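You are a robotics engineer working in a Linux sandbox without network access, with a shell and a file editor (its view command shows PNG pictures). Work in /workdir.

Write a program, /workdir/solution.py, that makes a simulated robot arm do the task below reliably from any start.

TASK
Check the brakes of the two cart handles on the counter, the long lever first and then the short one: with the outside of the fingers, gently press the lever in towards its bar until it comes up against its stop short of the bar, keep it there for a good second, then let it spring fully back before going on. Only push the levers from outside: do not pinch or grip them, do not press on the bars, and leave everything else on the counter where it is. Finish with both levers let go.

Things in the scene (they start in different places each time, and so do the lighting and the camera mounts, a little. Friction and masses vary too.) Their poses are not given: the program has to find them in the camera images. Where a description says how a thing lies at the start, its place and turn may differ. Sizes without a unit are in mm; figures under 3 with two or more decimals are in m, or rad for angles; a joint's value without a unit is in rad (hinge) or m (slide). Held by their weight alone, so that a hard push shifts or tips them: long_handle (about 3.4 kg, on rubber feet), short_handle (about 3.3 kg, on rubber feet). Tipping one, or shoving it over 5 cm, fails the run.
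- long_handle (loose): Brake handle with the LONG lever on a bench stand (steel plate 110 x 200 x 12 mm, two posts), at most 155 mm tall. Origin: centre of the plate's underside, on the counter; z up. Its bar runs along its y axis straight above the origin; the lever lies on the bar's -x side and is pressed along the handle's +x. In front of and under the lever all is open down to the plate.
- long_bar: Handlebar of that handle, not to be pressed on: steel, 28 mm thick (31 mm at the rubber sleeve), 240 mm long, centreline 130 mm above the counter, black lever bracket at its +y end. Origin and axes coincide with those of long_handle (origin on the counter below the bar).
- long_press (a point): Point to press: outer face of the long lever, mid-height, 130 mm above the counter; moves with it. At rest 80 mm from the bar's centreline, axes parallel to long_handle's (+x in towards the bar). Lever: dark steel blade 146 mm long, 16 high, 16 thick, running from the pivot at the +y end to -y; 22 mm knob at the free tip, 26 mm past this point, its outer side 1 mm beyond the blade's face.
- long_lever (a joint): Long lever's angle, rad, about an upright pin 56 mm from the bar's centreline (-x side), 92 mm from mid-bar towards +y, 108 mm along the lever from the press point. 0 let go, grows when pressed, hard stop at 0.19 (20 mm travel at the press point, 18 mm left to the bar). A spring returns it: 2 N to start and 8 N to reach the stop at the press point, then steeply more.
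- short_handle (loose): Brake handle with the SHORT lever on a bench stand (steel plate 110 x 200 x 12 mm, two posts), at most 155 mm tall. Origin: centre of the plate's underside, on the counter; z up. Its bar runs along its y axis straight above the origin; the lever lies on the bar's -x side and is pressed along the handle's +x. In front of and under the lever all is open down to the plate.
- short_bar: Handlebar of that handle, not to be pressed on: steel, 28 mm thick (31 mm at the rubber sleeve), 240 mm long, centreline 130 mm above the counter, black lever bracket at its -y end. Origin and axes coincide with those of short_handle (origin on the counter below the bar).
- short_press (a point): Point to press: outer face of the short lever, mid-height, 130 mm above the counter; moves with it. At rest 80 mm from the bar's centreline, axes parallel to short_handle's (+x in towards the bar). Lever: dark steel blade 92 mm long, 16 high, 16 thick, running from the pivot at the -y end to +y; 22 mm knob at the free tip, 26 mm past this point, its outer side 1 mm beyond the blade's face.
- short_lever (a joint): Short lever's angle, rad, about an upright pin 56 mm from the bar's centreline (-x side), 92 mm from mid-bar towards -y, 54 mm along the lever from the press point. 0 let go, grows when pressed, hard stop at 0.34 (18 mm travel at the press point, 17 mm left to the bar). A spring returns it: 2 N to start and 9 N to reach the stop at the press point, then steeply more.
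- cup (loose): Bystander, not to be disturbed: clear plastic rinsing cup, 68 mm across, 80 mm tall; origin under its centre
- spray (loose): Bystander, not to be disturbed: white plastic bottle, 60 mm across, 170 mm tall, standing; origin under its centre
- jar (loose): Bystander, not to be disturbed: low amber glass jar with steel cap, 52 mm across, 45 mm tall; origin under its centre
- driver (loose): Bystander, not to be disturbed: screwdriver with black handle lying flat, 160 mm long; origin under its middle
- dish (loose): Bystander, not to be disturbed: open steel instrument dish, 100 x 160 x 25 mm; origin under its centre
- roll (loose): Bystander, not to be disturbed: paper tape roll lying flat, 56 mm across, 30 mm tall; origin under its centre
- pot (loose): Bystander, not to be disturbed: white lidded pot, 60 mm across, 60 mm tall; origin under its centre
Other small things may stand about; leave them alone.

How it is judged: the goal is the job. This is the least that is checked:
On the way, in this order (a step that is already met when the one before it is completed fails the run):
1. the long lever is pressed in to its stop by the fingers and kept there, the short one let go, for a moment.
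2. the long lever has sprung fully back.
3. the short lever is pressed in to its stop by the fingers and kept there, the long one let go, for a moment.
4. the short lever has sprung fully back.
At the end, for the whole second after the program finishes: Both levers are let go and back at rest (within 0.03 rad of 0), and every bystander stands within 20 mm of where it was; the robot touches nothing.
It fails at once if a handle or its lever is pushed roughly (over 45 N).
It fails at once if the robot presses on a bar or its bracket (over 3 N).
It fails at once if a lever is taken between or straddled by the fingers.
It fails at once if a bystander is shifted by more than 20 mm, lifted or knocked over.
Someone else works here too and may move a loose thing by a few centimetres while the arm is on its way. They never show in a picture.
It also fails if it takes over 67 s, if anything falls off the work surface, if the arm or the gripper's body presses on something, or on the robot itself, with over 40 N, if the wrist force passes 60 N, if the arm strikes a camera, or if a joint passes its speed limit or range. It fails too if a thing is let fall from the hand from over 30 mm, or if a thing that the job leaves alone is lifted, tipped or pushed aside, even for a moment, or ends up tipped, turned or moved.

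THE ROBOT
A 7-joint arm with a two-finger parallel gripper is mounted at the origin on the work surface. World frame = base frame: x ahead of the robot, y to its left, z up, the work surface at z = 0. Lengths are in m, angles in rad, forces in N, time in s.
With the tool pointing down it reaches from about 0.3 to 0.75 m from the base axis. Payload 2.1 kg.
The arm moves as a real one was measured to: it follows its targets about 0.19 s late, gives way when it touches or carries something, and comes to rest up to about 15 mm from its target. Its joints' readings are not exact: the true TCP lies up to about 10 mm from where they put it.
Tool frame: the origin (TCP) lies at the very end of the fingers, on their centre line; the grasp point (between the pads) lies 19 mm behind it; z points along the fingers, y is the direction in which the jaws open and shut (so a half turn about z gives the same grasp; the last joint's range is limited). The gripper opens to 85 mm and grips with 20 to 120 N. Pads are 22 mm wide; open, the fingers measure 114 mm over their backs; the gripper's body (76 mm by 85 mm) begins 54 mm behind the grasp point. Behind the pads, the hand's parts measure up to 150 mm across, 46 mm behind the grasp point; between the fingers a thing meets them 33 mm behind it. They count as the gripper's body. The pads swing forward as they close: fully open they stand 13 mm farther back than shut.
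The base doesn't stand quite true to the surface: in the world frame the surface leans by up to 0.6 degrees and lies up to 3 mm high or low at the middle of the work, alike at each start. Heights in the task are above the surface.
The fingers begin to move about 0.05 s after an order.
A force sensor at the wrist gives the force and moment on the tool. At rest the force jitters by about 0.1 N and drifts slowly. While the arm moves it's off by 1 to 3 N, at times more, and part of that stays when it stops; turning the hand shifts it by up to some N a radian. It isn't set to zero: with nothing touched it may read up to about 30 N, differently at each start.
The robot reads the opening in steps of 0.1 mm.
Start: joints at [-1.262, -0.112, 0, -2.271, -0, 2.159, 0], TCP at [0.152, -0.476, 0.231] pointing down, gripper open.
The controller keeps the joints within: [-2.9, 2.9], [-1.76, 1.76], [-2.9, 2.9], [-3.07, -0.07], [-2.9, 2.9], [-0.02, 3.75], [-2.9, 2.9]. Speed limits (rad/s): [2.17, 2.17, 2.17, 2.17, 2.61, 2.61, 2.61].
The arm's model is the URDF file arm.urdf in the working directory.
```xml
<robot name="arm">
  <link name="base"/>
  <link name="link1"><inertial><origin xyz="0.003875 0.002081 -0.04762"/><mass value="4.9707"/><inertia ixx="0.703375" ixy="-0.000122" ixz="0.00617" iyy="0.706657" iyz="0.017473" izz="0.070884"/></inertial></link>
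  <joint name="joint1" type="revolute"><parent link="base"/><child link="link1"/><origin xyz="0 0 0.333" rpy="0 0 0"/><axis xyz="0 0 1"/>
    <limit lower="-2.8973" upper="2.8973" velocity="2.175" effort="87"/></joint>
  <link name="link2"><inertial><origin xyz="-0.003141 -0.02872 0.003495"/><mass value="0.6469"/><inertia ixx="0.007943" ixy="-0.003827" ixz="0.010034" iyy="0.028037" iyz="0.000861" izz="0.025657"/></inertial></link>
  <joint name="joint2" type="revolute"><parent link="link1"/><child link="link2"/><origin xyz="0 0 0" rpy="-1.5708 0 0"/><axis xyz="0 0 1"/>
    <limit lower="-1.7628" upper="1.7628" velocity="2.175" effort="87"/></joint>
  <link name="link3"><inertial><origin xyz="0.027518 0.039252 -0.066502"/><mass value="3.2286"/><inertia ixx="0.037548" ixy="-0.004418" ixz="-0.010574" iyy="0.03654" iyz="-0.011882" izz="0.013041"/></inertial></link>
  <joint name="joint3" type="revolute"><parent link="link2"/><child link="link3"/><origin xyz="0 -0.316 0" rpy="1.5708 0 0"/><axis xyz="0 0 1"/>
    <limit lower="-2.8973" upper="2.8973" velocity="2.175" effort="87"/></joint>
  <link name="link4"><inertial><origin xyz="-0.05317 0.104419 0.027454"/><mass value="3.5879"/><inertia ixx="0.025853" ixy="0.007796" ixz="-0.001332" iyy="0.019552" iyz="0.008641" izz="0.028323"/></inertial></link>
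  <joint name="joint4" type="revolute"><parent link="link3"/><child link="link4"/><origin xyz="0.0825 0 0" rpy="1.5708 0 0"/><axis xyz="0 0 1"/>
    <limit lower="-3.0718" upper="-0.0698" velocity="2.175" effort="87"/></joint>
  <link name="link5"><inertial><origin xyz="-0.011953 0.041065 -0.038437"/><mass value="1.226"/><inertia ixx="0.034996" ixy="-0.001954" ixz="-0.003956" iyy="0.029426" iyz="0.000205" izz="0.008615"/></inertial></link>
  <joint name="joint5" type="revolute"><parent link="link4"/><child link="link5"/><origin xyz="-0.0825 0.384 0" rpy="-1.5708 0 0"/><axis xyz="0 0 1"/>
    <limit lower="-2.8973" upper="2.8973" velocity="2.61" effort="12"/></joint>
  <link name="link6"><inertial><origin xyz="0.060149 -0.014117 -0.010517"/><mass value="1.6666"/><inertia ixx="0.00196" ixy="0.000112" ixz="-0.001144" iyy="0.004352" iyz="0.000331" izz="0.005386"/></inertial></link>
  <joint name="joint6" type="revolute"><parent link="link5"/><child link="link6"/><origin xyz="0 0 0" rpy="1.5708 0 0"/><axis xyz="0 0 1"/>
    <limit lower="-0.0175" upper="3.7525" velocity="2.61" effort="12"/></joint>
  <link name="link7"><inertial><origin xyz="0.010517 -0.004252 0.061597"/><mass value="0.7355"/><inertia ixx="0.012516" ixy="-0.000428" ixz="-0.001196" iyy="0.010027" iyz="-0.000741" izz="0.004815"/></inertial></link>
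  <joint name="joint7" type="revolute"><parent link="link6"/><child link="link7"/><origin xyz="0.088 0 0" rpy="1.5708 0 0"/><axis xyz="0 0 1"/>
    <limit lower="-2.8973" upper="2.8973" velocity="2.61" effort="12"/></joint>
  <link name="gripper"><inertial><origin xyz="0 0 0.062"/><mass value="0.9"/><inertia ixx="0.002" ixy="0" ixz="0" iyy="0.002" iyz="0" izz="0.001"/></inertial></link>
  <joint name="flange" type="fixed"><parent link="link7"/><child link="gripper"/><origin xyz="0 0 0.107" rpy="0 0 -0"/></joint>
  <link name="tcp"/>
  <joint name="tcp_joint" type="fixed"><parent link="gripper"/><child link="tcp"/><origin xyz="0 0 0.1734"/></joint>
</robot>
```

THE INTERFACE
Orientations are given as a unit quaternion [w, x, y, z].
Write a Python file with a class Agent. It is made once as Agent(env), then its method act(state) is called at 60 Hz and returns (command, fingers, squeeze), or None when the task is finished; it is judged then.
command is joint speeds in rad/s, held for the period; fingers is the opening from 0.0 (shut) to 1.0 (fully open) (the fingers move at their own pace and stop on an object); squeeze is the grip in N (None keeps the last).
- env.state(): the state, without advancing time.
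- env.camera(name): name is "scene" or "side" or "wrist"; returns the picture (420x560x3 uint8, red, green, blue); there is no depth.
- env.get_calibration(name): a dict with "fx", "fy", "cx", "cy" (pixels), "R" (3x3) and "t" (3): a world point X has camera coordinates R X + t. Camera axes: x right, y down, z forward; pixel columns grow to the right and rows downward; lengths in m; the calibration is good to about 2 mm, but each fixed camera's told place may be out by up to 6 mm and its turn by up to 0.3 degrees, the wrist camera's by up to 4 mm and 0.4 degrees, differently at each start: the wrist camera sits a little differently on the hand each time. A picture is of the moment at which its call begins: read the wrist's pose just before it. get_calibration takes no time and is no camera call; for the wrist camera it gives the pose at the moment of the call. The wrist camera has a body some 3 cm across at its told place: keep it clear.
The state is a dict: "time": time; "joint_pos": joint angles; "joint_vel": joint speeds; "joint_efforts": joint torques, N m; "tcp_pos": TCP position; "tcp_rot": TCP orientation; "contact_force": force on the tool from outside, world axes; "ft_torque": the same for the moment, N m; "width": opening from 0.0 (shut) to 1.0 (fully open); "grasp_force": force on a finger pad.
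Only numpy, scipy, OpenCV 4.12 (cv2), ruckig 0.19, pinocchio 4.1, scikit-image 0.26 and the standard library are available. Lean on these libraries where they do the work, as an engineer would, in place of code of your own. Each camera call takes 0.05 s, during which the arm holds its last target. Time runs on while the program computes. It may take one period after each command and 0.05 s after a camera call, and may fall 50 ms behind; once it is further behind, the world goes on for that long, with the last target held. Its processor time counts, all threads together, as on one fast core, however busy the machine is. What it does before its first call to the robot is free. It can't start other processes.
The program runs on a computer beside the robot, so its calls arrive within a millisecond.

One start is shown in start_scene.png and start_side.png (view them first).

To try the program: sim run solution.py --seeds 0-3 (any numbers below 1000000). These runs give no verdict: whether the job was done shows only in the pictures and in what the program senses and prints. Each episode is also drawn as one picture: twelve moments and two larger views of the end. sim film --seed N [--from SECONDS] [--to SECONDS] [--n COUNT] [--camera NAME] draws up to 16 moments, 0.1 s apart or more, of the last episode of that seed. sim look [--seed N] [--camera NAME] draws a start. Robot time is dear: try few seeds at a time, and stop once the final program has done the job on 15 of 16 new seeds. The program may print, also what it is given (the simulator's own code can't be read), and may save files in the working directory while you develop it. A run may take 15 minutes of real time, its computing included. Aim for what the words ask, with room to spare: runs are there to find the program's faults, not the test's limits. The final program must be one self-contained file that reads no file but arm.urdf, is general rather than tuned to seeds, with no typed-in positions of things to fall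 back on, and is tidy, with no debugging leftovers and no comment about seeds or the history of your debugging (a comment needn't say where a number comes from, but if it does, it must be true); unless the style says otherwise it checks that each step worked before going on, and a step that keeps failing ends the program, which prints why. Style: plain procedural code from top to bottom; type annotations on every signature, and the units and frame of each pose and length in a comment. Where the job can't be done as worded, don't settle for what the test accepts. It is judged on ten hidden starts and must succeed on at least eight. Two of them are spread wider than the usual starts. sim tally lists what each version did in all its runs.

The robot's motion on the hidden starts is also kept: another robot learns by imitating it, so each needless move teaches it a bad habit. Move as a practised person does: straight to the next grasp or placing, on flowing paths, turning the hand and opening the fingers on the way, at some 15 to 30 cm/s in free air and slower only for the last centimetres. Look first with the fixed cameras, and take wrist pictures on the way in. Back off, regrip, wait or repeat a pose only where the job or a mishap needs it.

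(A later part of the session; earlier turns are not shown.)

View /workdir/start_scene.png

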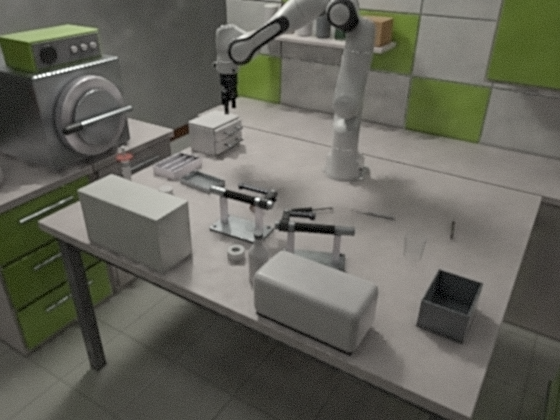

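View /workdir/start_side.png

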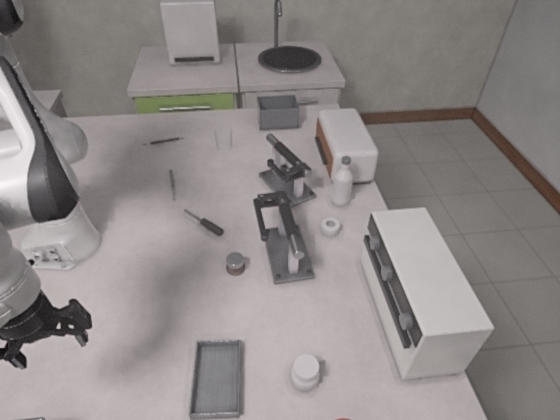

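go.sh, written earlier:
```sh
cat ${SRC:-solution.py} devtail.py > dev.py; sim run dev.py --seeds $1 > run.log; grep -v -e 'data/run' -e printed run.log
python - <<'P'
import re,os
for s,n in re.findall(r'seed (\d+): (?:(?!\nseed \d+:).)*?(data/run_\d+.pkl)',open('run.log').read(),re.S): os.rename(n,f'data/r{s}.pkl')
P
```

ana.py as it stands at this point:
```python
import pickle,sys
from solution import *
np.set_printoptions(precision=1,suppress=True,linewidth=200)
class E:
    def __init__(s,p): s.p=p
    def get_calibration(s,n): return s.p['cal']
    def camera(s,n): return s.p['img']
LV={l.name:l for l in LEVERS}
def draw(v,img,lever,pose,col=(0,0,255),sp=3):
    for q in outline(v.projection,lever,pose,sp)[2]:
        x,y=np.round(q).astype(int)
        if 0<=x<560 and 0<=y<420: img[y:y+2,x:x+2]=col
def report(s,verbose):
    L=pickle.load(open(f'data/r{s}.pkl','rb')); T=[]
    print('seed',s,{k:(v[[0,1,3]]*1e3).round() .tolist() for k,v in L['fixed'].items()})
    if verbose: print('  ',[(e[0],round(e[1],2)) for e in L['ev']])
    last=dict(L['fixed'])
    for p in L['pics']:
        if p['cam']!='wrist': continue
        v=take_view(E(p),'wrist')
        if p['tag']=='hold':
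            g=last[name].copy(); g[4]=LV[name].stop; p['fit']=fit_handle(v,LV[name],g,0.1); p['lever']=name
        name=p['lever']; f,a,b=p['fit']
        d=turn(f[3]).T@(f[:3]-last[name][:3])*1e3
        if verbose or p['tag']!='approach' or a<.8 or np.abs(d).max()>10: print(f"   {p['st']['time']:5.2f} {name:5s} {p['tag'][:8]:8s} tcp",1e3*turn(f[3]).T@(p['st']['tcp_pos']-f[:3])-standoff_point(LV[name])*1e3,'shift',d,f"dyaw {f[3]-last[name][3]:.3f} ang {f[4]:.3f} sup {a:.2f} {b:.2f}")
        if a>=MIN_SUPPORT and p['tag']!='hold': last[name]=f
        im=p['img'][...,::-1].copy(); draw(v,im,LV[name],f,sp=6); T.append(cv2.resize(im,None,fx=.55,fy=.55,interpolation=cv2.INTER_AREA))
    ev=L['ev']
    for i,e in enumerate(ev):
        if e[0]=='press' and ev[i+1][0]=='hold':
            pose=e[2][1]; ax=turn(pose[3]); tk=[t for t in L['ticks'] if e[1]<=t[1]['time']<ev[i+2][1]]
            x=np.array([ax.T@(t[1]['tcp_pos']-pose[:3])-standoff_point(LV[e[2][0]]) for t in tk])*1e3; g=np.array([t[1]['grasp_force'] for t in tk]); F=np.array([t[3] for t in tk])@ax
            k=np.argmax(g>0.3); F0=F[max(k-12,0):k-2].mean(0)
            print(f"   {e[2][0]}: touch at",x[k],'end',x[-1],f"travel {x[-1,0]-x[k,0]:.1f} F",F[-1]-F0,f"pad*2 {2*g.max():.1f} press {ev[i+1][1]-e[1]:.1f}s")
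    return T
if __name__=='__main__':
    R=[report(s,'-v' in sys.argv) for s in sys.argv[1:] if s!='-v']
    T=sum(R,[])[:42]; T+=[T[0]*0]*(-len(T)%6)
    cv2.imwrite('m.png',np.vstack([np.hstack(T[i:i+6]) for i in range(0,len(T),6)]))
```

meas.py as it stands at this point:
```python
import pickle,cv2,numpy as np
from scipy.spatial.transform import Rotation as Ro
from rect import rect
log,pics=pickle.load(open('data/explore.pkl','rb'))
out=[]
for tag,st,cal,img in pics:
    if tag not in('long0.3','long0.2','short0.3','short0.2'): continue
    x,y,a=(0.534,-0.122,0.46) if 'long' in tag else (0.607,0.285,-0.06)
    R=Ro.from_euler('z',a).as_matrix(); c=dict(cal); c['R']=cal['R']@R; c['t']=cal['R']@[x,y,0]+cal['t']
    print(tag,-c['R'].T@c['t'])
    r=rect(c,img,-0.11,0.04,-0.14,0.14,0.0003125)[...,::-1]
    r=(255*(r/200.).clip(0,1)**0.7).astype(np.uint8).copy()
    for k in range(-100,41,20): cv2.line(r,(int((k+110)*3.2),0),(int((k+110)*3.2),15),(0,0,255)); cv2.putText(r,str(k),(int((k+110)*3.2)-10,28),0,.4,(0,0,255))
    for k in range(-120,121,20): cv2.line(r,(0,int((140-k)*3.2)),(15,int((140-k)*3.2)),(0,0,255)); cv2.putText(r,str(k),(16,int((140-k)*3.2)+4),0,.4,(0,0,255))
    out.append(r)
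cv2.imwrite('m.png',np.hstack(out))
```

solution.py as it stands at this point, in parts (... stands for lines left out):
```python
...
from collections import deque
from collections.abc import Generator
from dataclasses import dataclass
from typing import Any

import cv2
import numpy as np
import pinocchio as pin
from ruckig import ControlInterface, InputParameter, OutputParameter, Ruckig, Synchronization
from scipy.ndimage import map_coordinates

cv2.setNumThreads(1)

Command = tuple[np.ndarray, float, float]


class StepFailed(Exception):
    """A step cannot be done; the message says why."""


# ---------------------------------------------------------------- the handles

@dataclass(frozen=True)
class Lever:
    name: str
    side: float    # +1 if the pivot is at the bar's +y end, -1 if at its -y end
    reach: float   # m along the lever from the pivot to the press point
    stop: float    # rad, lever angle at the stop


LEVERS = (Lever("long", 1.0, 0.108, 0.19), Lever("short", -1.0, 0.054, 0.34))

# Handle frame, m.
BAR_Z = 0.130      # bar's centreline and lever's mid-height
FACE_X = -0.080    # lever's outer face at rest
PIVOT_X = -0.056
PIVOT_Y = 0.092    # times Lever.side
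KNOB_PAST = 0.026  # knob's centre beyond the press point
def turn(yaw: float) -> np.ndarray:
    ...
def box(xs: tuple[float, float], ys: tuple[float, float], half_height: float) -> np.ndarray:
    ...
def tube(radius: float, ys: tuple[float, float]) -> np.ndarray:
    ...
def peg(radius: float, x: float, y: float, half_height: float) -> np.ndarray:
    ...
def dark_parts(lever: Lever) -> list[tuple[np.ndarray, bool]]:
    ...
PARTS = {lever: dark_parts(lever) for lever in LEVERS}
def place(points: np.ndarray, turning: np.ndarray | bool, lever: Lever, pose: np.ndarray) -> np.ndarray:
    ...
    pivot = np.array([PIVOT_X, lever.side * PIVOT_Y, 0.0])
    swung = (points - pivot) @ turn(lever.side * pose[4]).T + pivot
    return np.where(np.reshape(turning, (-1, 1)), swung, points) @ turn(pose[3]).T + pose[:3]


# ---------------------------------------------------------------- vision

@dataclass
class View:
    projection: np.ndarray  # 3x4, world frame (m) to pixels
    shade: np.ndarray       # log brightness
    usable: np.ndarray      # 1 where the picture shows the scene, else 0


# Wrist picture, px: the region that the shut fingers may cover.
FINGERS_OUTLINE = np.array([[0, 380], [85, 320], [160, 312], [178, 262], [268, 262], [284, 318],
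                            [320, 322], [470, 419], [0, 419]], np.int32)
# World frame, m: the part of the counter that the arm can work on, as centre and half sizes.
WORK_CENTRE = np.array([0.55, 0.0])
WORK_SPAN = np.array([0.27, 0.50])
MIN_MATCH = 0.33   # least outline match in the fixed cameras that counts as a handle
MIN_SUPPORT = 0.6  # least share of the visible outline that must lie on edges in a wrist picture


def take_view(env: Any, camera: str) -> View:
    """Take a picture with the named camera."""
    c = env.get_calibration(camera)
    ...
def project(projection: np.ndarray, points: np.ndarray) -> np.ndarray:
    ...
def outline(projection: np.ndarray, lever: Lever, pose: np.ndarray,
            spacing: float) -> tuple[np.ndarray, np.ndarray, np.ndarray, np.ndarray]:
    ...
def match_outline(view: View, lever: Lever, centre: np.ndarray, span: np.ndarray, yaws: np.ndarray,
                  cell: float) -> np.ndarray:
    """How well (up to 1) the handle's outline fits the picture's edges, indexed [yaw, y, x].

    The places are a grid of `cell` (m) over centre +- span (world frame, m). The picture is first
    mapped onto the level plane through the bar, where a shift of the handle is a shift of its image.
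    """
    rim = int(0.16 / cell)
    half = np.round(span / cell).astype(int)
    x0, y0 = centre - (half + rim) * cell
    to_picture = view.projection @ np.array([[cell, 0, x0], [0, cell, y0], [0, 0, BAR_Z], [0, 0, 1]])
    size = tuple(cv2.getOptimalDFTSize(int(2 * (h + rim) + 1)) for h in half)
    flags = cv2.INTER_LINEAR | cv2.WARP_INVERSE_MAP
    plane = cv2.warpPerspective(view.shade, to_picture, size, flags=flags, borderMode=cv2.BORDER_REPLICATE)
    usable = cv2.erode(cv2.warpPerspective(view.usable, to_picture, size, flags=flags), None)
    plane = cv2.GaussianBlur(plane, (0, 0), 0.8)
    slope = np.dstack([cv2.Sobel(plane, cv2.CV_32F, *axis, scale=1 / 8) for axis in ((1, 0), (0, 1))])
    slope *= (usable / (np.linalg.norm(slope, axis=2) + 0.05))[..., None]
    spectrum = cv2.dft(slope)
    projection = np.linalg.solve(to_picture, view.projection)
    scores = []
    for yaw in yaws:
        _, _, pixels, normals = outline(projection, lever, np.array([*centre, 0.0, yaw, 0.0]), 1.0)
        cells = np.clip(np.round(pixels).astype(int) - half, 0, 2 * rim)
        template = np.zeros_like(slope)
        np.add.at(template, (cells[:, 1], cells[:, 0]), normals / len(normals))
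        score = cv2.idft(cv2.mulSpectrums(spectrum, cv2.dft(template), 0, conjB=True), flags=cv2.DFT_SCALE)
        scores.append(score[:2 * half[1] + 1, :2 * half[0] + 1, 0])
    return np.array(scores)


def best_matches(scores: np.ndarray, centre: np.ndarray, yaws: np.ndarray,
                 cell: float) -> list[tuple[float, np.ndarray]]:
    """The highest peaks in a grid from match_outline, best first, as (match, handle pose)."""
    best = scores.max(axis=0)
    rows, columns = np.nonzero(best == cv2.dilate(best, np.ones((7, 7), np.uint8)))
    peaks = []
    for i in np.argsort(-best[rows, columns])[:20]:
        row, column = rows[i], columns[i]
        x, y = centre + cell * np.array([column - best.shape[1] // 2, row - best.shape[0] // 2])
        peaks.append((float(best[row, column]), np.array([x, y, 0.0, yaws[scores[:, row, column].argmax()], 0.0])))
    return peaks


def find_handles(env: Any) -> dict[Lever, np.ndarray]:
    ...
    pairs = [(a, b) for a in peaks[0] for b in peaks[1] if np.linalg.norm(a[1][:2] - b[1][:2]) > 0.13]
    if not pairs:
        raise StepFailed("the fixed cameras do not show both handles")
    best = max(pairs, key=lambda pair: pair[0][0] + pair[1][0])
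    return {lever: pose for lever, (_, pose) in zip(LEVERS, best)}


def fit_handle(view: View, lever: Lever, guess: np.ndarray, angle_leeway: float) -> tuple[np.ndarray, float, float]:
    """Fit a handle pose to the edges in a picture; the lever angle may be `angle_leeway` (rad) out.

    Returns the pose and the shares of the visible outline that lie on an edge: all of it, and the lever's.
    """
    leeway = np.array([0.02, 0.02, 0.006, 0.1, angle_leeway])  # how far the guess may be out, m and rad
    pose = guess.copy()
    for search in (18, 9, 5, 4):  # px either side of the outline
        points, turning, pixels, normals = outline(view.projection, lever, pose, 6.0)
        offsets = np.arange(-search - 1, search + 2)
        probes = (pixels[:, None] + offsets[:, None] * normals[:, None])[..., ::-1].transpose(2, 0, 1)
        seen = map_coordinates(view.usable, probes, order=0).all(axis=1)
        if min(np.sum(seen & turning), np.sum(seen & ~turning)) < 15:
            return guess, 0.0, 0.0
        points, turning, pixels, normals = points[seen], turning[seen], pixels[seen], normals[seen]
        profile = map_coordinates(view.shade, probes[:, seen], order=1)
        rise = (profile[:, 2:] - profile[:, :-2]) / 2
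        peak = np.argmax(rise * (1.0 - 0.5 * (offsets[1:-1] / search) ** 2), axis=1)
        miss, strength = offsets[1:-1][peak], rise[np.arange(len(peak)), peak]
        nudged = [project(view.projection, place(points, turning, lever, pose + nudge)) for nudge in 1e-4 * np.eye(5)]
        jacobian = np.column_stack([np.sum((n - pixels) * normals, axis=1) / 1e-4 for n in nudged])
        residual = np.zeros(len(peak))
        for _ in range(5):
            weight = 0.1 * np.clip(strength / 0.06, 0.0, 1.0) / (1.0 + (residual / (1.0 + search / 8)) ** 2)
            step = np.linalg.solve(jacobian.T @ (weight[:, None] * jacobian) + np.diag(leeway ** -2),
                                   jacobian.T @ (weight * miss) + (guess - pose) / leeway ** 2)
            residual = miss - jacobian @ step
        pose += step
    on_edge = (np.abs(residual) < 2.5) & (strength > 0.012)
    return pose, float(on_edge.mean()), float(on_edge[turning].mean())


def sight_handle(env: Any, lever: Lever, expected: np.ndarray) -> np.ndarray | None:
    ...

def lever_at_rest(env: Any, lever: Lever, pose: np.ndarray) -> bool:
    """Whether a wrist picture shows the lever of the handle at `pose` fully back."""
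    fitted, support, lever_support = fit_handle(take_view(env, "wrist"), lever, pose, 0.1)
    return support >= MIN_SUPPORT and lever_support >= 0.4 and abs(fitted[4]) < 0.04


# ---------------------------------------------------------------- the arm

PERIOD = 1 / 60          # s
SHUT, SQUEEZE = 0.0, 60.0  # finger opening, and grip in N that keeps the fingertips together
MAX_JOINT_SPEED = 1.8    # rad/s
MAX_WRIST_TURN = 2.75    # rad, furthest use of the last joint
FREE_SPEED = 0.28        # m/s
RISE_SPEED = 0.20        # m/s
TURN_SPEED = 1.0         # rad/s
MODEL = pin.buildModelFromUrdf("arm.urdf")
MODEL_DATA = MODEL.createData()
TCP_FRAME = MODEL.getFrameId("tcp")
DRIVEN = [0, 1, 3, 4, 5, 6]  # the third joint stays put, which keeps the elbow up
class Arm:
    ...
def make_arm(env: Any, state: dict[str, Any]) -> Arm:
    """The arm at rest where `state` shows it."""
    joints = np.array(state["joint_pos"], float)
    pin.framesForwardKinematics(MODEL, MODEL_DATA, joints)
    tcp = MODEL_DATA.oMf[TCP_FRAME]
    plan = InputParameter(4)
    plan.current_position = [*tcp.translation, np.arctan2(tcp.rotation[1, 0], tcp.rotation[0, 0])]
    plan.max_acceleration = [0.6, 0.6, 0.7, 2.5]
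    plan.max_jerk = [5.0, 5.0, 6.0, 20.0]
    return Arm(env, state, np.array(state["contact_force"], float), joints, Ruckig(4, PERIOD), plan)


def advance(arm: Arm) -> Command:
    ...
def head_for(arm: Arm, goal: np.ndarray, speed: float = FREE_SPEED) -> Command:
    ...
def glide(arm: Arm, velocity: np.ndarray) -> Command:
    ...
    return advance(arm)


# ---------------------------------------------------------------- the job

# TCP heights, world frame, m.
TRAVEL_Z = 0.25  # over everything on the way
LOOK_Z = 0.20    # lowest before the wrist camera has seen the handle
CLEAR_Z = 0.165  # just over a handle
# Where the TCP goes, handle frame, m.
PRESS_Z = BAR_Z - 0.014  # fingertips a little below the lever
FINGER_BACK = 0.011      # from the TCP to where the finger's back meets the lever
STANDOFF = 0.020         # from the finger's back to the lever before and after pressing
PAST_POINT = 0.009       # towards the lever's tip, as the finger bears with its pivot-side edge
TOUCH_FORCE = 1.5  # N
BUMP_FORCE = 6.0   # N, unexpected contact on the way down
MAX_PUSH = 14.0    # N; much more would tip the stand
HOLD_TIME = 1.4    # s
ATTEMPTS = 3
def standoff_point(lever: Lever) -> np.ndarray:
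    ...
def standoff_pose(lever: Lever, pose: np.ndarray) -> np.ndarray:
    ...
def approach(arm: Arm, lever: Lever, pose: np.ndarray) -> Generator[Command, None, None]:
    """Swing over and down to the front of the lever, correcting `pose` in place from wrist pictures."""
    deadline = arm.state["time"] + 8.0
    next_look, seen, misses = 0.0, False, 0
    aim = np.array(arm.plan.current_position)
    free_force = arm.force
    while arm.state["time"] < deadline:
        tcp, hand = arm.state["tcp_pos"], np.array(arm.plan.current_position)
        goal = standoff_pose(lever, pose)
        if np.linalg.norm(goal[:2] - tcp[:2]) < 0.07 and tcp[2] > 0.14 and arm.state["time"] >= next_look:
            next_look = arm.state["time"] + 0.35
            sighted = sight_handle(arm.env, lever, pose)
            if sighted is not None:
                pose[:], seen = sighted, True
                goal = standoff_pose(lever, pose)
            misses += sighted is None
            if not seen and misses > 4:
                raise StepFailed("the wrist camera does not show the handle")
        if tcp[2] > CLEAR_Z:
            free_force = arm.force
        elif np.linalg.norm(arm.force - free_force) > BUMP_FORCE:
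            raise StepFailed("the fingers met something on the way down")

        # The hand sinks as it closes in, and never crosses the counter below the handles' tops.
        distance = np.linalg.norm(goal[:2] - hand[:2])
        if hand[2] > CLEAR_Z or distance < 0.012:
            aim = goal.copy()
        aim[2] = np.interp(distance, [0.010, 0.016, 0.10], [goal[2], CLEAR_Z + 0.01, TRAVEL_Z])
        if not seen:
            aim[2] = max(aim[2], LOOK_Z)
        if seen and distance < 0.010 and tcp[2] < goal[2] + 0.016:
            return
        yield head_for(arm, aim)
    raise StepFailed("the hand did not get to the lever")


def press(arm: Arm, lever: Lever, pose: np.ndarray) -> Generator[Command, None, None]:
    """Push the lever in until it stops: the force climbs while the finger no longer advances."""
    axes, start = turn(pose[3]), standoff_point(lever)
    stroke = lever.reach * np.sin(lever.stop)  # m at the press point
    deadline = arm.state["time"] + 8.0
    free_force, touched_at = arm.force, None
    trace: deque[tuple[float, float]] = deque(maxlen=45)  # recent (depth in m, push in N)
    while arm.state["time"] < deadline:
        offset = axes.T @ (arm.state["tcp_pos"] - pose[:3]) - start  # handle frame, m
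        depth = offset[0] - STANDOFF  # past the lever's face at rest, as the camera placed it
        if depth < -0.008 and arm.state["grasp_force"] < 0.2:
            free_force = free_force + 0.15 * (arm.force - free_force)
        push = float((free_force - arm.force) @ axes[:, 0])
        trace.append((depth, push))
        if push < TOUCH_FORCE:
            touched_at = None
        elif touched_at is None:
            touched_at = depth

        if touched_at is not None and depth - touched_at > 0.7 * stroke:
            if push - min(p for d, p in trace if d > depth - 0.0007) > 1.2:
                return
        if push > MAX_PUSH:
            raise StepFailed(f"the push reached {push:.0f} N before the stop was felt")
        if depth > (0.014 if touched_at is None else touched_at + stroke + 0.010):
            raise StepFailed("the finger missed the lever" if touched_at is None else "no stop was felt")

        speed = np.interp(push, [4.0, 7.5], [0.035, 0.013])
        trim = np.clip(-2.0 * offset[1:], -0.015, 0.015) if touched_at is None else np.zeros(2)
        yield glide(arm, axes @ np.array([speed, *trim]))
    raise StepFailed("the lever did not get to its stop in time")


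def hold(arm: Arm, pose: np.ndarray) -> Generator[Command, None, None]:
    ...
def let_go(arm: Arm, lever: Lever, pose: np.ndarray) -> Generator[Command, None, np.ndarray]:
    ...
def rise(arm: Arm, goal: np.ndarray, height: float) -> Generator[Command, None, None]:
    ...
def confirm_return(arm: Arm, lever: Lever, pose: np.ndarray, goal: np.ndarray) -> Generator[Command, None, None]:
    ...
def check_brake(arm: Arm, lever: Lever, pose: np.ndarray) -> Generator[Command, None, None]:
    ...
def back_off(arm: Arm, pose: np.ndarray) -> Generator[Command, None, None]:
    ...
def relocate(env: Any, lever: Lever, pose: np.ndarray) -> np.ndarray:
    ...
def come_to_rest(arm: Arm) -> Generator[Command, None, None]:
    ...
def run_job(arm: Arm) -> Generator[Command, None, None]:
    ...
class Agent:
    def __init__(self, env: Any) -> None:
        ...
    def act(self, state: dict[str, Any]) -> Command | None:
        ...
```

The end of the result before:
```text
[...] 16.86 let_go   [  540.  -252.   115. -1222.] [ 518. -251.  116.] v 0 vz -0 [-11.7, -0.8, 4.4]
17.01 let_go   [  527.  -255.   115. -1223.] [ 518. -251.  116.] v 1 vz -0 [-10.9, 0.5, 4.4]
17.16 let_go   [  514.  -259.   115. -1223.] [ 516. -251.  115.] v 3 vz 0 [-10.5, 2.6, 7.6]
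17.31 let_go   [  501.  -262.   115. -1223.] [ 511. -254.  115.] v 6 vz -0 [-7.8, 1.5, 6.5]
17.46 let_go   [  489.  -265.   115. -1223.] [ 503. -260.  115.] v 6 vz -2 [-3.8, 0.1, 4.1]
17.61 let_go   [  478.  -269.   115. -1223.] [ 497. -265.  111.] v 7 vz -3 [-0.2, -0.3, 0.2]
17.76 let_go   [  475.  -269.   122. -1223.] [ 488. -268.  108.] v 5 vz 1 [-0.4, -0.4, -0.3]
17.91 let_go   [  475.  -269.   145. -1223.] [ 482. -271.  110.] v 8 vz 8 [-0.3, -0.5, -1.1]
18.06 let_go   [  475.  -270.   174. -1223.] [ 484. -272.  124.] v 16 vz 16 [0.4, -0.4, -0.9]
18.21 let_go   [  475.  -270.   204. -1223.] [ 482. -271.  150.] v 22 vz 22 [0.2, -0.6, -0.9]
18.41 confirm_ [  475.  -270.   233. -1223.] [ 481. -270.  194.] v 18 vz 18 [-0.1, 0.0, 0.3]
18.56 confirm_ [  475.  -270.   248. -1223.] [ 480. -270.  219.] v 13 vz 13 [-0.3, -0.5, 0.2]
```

```bash
cd /workdir; python - <<'E'
s=open('solution.py').read()
def R(a,b):
    global s
    assert s.count(a)==1,a
    s=s.replace(a,b)
R("if min(np.sum(seen & turning), np.sum(seen & ~turning)) < 15:","if seen.sum() < 50:")
R("float(on_edge[turning].mean())","float(on_edge[turning].sum() / max(turning.sum(), 20))")
R("[5.0, 5.0, 6.0, 20.0]","[10.0, 10.0, 8.0, 30.0]")
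R("if hand[2] > CLEAR_Z or distance < 0.012:","if hand[2] > CLEAR_Z or distance < 0.024:")
R("[0.010, 0.016, 0.10], [goal[2], CLEAR_Z + 0.01, TRAVEL_Z]","[0.012, 0.024, 0.09], [goal[2], CLEAR_Z + 0.01, TRAVEL_Z]")
R("if seen and distance < 0.010 and","if seen and distance < 0.006 and")
R("LOOK_Z = 0.20 ","LOOK_Z = 0.19 ")
R("speed = np.interp(push, [4.0, 7.5], [0.035, 0.013])","speed = min(np.interp(depth, [-0.019, -0.010], [0.06, 0.035]), np.interp(push, [0.0, 4.0, 7.5], [0.06, 0.035, 0.013]))")
open('solution.py','w').write(s)
E
bash go.sh 0,2,9,14 || true; python ana.py 0 2 9 14 -v
```

View /workdir/m.png

```text
seed 0: ran (18.07 s)
  peaks (forces smoothed over 0.04 s; joint_speed as a share of its limit): {'wrist_N': 12.87, 'joint_speed': 0.41}
    long lever: pressed to its stop, held, and sprung back
    short lever: pressed to its stop, held, and sprung back
seed 2: ran (19.43 s, 0.07 s of it while the program computed)
  peaks (forces smoothed over 0.04 s; joint_speed as a share of its limit): {'wrist_N': 13.04, 'joint_speed': 0.37}; upsets: ['long_handle was moved 19 mm at 3.7 s']
    long lever: pressed to its stop, held, and sprung back
    short lever: pressed to its stop, held, and sprung back
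seed 9: ran (9.37 s, 0.08 s of it while the program computed)
  peaks (forces smoothed over 0.04 s; joint_speed as a share of its limit): {'wrist_N': 11.03, 'joint_speed': 0.28}; upsets: ['long_handle was moved 22 mm at 2.5 s']
    stopped: the long lever was not seen to spring back
seed 14: ran (16.68 s, 0.07 s of it while the program computed)
  peaks (forces smoothed over 0.04 s; joint_speed as a share of its limit): {'wrist_N': 11.84, 'joint_speed': 0.27}
    long lever: pressed to its stop, held, and sprung back
    short lever: pressed to its stop, held, and sprung back
seed 0 drawn, picture: /workdir/pics/film_30_0.png
seed 2 drawn, picture: /workdir/pics/film_30_2.png
seed 9 drawn, picture: /workdir/pics/film_30_9.png
seed 14 drawn, picture: /workdir/pics/film_30_14.png
4 run
seed 0 {'long': [574.0, 156.0, -489.0], 'short': [562.0, -150.0, 244.0]}
   [('approach', 0.0), ('press', 4.1), ('hold', 5.87), ('let_go', 7.27), ('confirm_return', 8.78), ('approach', 8.78), ('press', 11.28), ('hold', 13.43), ('let_go', 14.83), ('confirm_return', 16.37)]
    2.98 long  approach tcp [-30.8 -43.6 129. ] shift [ 14.9 -21.5   2.8] dyaw 0.006 ang -0.000 sup 0.82 0.78
    3.33 long  approach tcp [-29.4 -18.4  83.6] shift [-1.  24.2  1. ] dyaw 0.002 ang -0.002 sup 0.98 1.00
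    3.68 long  approach tcp [-17.2 -17.9  48.9] shift [-0.8  0.6  0.3] dyaw 0.000 ang -0.002 sup 0.75 0.61
    4.03 long  approach tcp [ -5.6 -16.   23.8] shift [-0.9  0.8  0.4] dyaw -0.003 ang -0.001 sup 0.74 0.61
    7.27 long  hold     tcp [36.4 -0.5  1.7] shift [ 0.8 -1.9 -1. ] dyaw 0.002 ang 0.181 sup 1.00 1.00
    8.78 long  confirm_ tcp [-2.6  0.2 47.7] shift [0.6 0.  0.3] dyaw -0.001 ang -0.007 sup 0.89 0.95
   10.45 short approach tcp [  2.3  77.1 127.8] shift [  9.7 -12.6   1.8] dyaw -0.015 ang -0.000 sup 0.93 0.96
   10.80 short approach tcp [-10.2  21.8  96.8] shift [-0.6  2.1  0.1] dyaw 0.006 ang -0.000 sup 0.97 0.98
   11.15 short approach tcp [-3.2  6.6 35.4] shift [0.7 2.1 0.1] dyaw 0.001 ang -0.000 sup 0.96 0.96
   14.83 short hold     tcp [33.3  4.   2.2] shift [ 1.3  0.4 -0.6] dyaw 0.004 ang 0.335 sup 0.96 0.81
   16.37 short confirm_ tcp [-1.5 -0.2 49.4] shift [ 0.1 -0.3 -0.7] dyaw 0.001 ang -0.006 sup 0.98 0.98
   long: touch at [14.8  0.6  0.6] end [37.2 -2.5  0.7] travel 22.4 F [-9.2 -3.1  4.2] pad*2 10.1 press 1.8s
   short: touch at [16.1 -0.5  1.4] end [34.7  4.1  1.6] travel 18.6 F [-11.    3.8   5.4] pad*2 11.9 press 2.1s
seed 2 {'long': [634.0, 156.0, -367.0], 'short': [550.0, -282.0, -489.0]}
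   [('approach', 0.0), ('press', 5.18), ('hold', 6.97), ('let_go', 8.37), ('confirm_return', 9.9), ('approach', 9.9), ('press', 12.57), ('hold', 14.77), ('let_go', 16.17), ('confirm_return', 17.72)]
    3.10 long  approach tcp [-36.  -54.  128.9] shift [ 12.5 -13.1   2.9] dyaw -0.046 ang -0.001 sup 0.98 0.96
    3.45 long  approach tcp [-26.4  -6.5  83. ] shift [-1.7  0.3  0.6] dyaw -0.002 ang -0.001 sup 0.82 0.73
    3.82 long  approach tcp [-33.4   8.7  34.4] shift [ 21.3  -9.  -12.9] dyaw 0.011 ang -0.001 sup 0.74 0.86
    4.45 long  approach tcp [-15.6   2.2  22. ] shift [-3.4  7.2 13.3] dyaw -0.017 ang -0.000 sup 0.73 0.55
    4.80 long  approach tcp [-6.9 -0.9 48.7] shift [-0.4  0.  -0.2] dyaw 0.005 ang -0.001 sup 0.76 0.58
    8.37 long  hold     tcp [38.  -3.8  2.3] shift [-0.4 -1.2 -1.4] dyaw 0.003 ang 0.180 sup 0.96 0.90
    9.90 long  confirm_ tcp [-2.2  0.6 48.7] shift [ 0.4 -0.5  0.1] dyaw 0.002 ang -0.008 sup 0.88 0.89
   11.67 short approach tcp [-19.4  91.8 128.9] shift [  6.1 -19.5   0.6] dyaw 0.039 ang -0.000 sup 0.92 0.90
   12.02 short approach tcp [ -4.9  31.8 103.4] shift [-1.6  3.9  0.1] dyaw -0.000 ang -0.001 sup 0.97 0.93
   12.37 short approach tcp [ 4.   0.8 49.5] shift [-1.3  2.4  0.1] dyaw 0.005 ang -0.001 sup 0.96 0.88
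   16.17 short hold     tcp [33.8  3.9  1.1] shift [0.4 0.9 0.1] dyaw 0.004 ang 0.334 sup 0.94 0.72
   17.72 short confirm_ tcp [-2.6  2.2 47.6] shift [0.6 0.2 0.8] dyaw 0.001 ang -0.009 sup 0.96 0.94
   long: touch at [14.6 -2.1  0.7] end [37.7 -5.2  0.9] travel 23.1 F [-9.5 -3.3  4.3] pad*2 10.2 press 1.8s
   short: touch at [15.8 -0.   1. ] end [34.3  4.5  1.3] travel 18.5 F [-11.5   2.    5.7] pad*2 12.0 press 2.2s
seed 9 {'long': [544.0, -150.0, 244.0], 'short': [688.0, 84.0, 489.0]}
   [('approach', 0.0), ('press', 2.6), ('hold', 4.08), ('let_go', 5.48), ('confirm_return', 6.27)]
    1.75 long  approach tcp [-72.6 -13.  128.6] shift [  8.4 -12.5   1.3] dyaw 0.036 ang -0.000 sup 0.83 0.76
    2.10 long  approach tcp [-22.5  14.7 101.7] shift [ 0.2 -0.5 -0.4] dyaw -0.002 ang -0.000 sup 0.89 0.97
    2.45 long  approach tcp [-9.9  6.3 39.4] shift [0.1 1.3 0.6] dyaw 0.001 ang -0.001 sup 0.94 0.99
    5.48 long  hold     tcp [14.4  6.1 -7.8] shift [-0.4 -4.2  5.8] dyaw 0.012 ang 0.240 sup 0.32 0.33
    6.27 long  confirm_ tcp [ 9.8  1.7 47.1] shift [ 2.9 -6.5  0.9] dyaw -0.023 ang -0.012 sup 0.26 0.39
    6.57 long  confirm_ tcp [  4.2   4.3 113.7] shift [ 3.8 -7.3 -0.4] dyaw -0.017 ang -0.096 sup 0.31 0.34
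    6.87 long  confirm_ tcp [ -3.8   6.2 126.2] shift [ 1.8 -6.4  2.4] dyaw 0.015 ang -0.101 sup 0.33 0.43
    7.17 long  confirm_ tcp [ -4.    5.6 126.1] shift [ 2.1 -7.6  2.3] dyaw -0.002 ang -0.096 sup 0.36 0.37
    7.47 long  confirm_ tcp [ -5.2   7.1 124.5] shift [ 2.7 -6.5  3.9] dyaw 0.022 ang -0.106 sup 0.34 0.40
    7.77 long  confirm_ tcp [ -4.2   4.8 126.5] shift [ 2.6 -8.1  1.9] dyaw -0.013 ang -0.096 sup 0.31 0.36
   long: touch at [-6.7  3.7  7.2] end [14.2  0.7 -2. ] travel 20.9 F [-10.5   0.2   4.2] pad*2 10.3 press 1.5s
seed 14 {'long': [508.0, -258.0, 367.0], 'short': [670.0, 240.0, 244.0]}
   [('approach', 0.0), ('press', 2.28), ('hold', 4.05), ('let_go', 5.45), ('confirm_return', 6.95), ('approach', 6.95), ('press', 9.97), ('hold', 12.03), ('let_go', 13.45), ('confirm_return', 14.98)]
    1.43 long  approach tcp [-65.8   4.2 132.7] shift [ -2.4 -16.3  -1.1] dyaw -0.005 ang -0.000 sup 0.98 0.99
    1.78 long  approach tcp [-13.    9.9 101.8] shift [0.8 0.3 0.7] dyaw -0.001 ang -0.001 sup 0.96 0.96
    2.13 long  approach tcp [-5.1 -0.5 39.5] shift [1.  1.3 0.8] dyaw 0.001 ang -0.001 sup 0.97 0.98
    5.45 long  hold     tcp [35.9  2.7  0.1] shift [ 1.9  0.1 -0.7] dyaw 0.006 ang 0.181 sup 0.96 1.00
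    6.95 long  confirm_ tcp [-3.2 -1.5 50.6] shift [ 0.5 -0.8 -1.4] dyaw 0.005 ang -0.009 sup 0.95 0.98
    9.18 short approach tcp [-54.7 -37.6 127.7] shift [ 10.1 -16.    3.2] dyaw -0.028 ang -0.000 sup 0.95 0.98
    9.53 short approach tcp [-30.6   7.2  89.8] shift [-0.   1.   0.7] dyaw -0.001 ang -0.000 sup 0.93 0.98
    9.88 short approach tcp [-14.7   5.3  26.9] shift [-0.9  2.1  0.7] dyaw 0.005 ang -0.001 sup 0.85 0.65
   13.45 short hold     tcp [34.3  5.5  2.2] shift [ 0.4 -0.9 -1.1] dyaw 0.001 ang 0.334 sup 0.97 0.85
   14.98 short confirm_ tcp [-2.5  0.6 47.5] shift [ 0.6 -0.9 -1.5] dyaw -0.003 ang -0.013 sup 0.98 1.00
   long: touch at [16.5  5.1 -0.4] end [37.9  2.4 -0.5] travel 21.4 F [-9.1  2.   3. ] pad*2 9.1 press 1.8s
   short: touch at [15.   0.6  0.6] end [34.7  4.6  1.1] travel 19.7 F [-10.6   2.8   4. ] pad*2 11.3 press 2.1s
```

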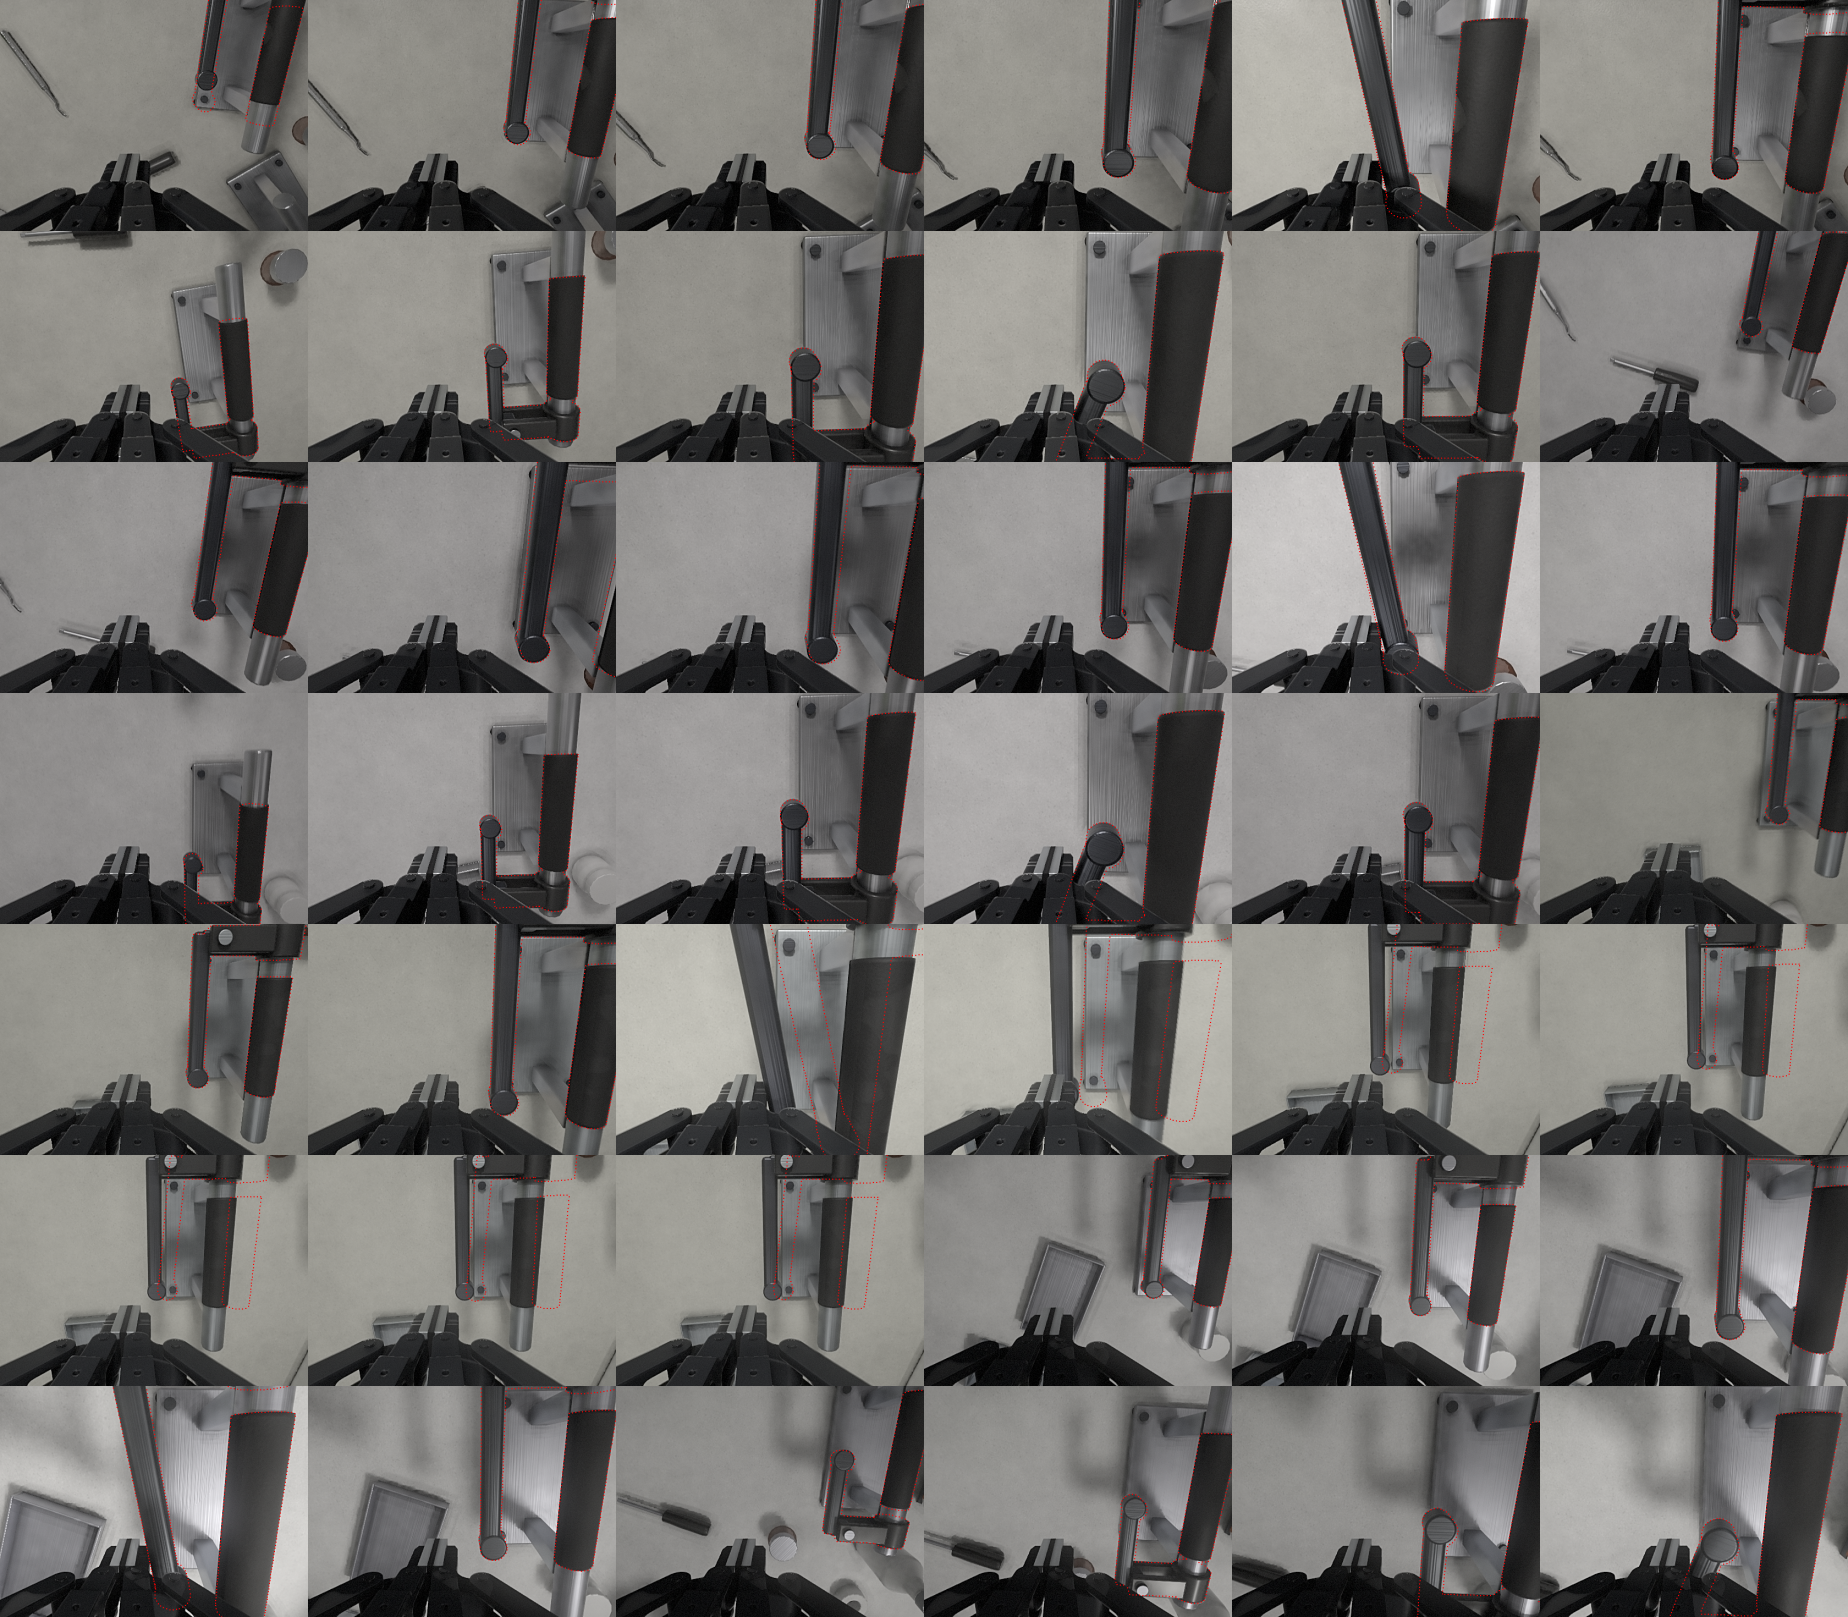

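```bash
cd /workdir; python - <<'E'
s=open('solution.py').read()
def R(a,b):
    global s
    assert s.count(a)==1,a
    s=s.replace(a,b)
a=s.index('def fit_handle'); b=s.index('# ---------------------------------------------------------------- the arm')
s=s[:a]+'''def fit_handle(view: View, lever: Lever, guess: np.ndarray, leeway: np.ndarray) -> Fit:
    """Fit a handle pose to the edges in a picture, given how far (m, rad) the guess may be out."""
    pose = guess.copy()
    for search in (16, 7, 4):  # px either side of the outline
        points, turning, pixels, normals = outline(view.projection, lever, pose, 6.0)
        offsets = np.arange(-search - 1, search + 2)
        probes = (pixels[:, None] + offsets[:, None] * normals[:, None])[..., ::-1].transpose(2, 0, 1)
        seen = map_coordinates(view.usable, probes, order=0).all(axis=1)
        if seen.sum() < 30:
            return Fit(guess, 0.0, 0.0)
        points, turning, pixels, normals = points[seen], turning[seen], pixels[seen], normals[seen]
        profile = map_coordinates(view.shade, probes[:, seen], order=1)
        rise = (profile[:, 2:] - profile[:, :-2]) / 2
        peak = np.argmax(rise * (1.0 - 0.5 * (offsets[1:-1] / search) ** 2), axis=1)
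        miss, strength = offsets[1:-1][peak], rise[np.arange(len(peak)), peak]
        nudged = [project(view.projection, place(points, turning, lever, pose + nudge)) for nudge in 1e-4 * np.eye(5)]
        jacobian = np.column_stack([np.sum((n - pixels) * normals, axis=1) / 1e-4 for n in nudged])
        residual = np.zeros(len(peak))
        for _ in range(5):
            weight = 0.1 * np.clip(strength / 0.06, 0.0, 1.0) / (1.0 + (residual / (1.0 + search / 8)) ** 2)
            step = np.linalg.solve(jacobian.T @ (weight[:, None] * jacobian) + np.diag(leeway ** -2),
                                   jacobian.T @ (weight * miss) + (guess - pose) / leeway ** 2)
            residual = miss - jacobian @ step
        pose += step
    on_edge = (np.abs(residual) < 3.0) & (strength > 0.012)
    return Fit(pose, float(on_edge.mean()), float(on_edge[turning].sum() / max(turning.sum(), 20)))


def sight_handle(env: Any, lever: Lever, expected: np.ndarray, leeway: np.ndarray) -> Fit | None:
    """The handle in a wrist picture, within some cm of the expected pose; None if it is not seen."""
    view = take_view(env, "wrist")
    yaws, cell = expected[3] + np.radians(np.arange(-15.0, 16.0, 5.0)), 0.003
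    scores = match_outline(view, lever, expected[:3], np.array([0.06, 0.06]), yaws, cell)
    _, guess = best_matches(scores, expected[:3], yaws, cell)[0]
    fit = fit_handle(view, lever, guess, leeway)
    return fit if fit.support >= MIN_SUPPORT else None


'''+s[b:]
R('''# Wrist picture, px: the region''','''@dataclass
class Fit:
    pose: np.ndarray      # handle pose
    support: float        # share of the visible outline that lies on an edge
    lever_support: float  # the same for the lever alone


# Wrist picture, px: the region''')
R("WORK_CENTRE = np.array([0.55, 0.0])","WORK_CENTRE = np.array([0.55, 0.0, 0.0])")
R("x0, y0 = centre - (half + rim) * cell","x0, y0 = centre[:2] - (half + rim) * cell")
R("[0, 0, BAR_Z], [0, 0, 1]]","[0, 0, centre[2] + BAR_Z], [0, 0, 1]]")
R("np.array([*centre, 0.0, yaw, 0.0])","np.array([*centre, yaw, 0.0])")
R("x, y = centre + cell","x, y = centre[:2] + cell")
R("np.array([x, y, 0.0, yaws[scores","np.array([x, y, centre[2], yaws[scores")
a=s.index("    spectrum = cv2.dft(slope)"); b=s.index("    return np.array(scores)")
s=s[:a]+'''    # Outline that is in view but has no edge under it counts against a place.
    spectra = rfft2(np.dstack([slope, -PEN * usable.astype(np.float32)]).transpose(2, 0, 1))
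    projection = np.linalg.solve(to_picture, view.projection)
    scores = []
    for yaw in yaws:
        _, _, pixels, normals = outline(projection, lever, np.array([*centre, yaw, 0.0]), 1.0)
        columns, rows = np.clip(np.round(pixels).astype(int) - half, 0, 2 * rim).T
        # The few edges across the bar are all that fixes the place along it, so they weigh more.
        weights = 1.0 + WY * (normals @ turn(yaw)[:2, 1]) ** 2
        template = np.zeros((3, *plane.shape), np.float32)
        np.add.at(template, (slice(None), rows, columns), np.vstack([normals.T * weights, weights]) / weights.sum())
        score = irfft2(np.sum(spectra * rfft2(template).conj(), axis=0), plane.shape)
        scores.append(score[:2 * half[1] + 1, :2 * half[0] + 1])
'''+s[b:]
R("from scipy.ndimage","from scipy.fft import irfft2, rfft2\nfrom scipy.ndimage")
R("+ 0.05))[..., None]","+ EPS))[..., None]")
R("MIN_MATCH = 0.33","PEN,WY,EPS=0.3,1.5,0.05\nMIN_MATCH = 0.33")
open('solution.py','w').write(s)
E
cat > mk.py <<'E'
# dataset of wrist pictures with reference poses
import pickle,solution as S,numpy as np,cv2
from ana import E,LV,draw
D=[]; LOCK=np.array([.02,.02,.001,.1,.002])
for s in (0,2,9,10,14):
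    P=[p for p in pickle.load(open(f'data/r{s}.pkl','rb'))['pics'] if p['cam']=='wrist' and p['tag']!='hold']
    for n in LV:
        Q=[p for p in P if p['lever']==n]
        if not Q: continue
        for p in Q:
            t=p['st']['time']; ref=Q[-1]['fit'][0].copy()
            if s==2 and n=='long' and t<3.7: ref=Q[1]['fit'][0].copy()
            if s==9:
                ref=Q[1]['fit'][0].copy()
                if t>2.5: ref[:3]+=S.turn(ref[3])@[-.021,0,0]
            ref[4]=0; f=S.fit_handle(S.take_view(E(p),'wrist'),LV[n],ref,LOCK); D.append((f'{s}@{t:.2f}',n,p,f.pose))
            if f.support<.75: print(D[-1][0],n,f)
log,pics=pickle.load(open('data/explore.pkl','rb'))
for k,(tag,st,cal,img) in enumerate(pics):
    if k in(6,7,8,5,16,17,18,19): continue
    n='long' if tag[0]=='l' else 'short'; p=dict(cal=cal,img=img,st=st)
    ref=np.array([0.5337,-0.132,0,0.456,0] if n=='long' else [0.616,0.281,0.004,-0.09,0])
    f=S.fit_handle(S.take_view(E(p),'wrist'),LV[n],ref,LOCK); D.append((tag,n,p,f.pose))
    if f.support<.75: print(tag,n,f)
pickle.dump(D,open('data/set.pkl','wb')); print(len(D))
E
cat > bench.py <<'E'
import pickle,sys,time,solution as S,numpy as np
from ana import E,LV
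from multiprocessing import Pool
D=pickle.load(open('data/set.pkl','rb')); LOCK=np.array([.02,.02,.001,.1,.002])
def run(par):
    S.PEN,S.WY,S.EPS=par; r=np.random.default_rng(0); bad=[]; none=[]; t0=time.process_time()
    for tag,n,p,ref in D:
        for k in range(3):
            g=ref+r.uniform(-1,1,5)*[.03,.03,.002,.15,0]
            f=S.sight_handle(E(p),LV[n],g,LOCK)
            if f is None: none.append(tag); continue
            e=S.turn(ref[3]).T@(S.standoff_pose(LV[n],f.pose)-S.standoff_pose(LV[n],ref))[:3]*1e3
            if np.abs(e).max()>5: bad.append((tag,e[:2].round().tolist()))
    return par,len(bad),len(none),round((time.process_time()-t0)/len(D)/3,3),dict(bad),set(none)
if __name__=='__main__':
    for r in Pool(4).map(run,eval(sys.argv[1])): print(*r)
E
export OMP_NUM_THREADS=1 OPENBLAS_NUM_THREADS=1; python mk.py; python bench.py "[(0,0,.05),(.3,0,.05),(0,1.5,.05),(.3,1.5,.05),(.3,3,.05),(.45,1.5,.03),(.2,1.5,.1),(.15,1.5,.05)]"
```

```text
58
(0, 0, 0.05) 2 0 0.051 {'0@2.98': [-0.0, -22.0], '14@9.88': [0.0, 14.0]} set()
(0.3, 0, 0.05) 0 0 0.052 {} set()
(0, 1.5, 0.05) 0 1 0.053 {} {'shortpush'}
(0.3, 1.5, 0.05) 0 0 0.05 {} set()
(0.3, 3, 0.05) 0 0 0.053 {} set()
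(0.45, 1.5, 0.03) 0 0 0.056 {} set()
(0.2, 1.5, 0.1) 0 0 0.053 {} set()
(0.15, 1.5, 0.05) 0 0 0.058 {} set()
```

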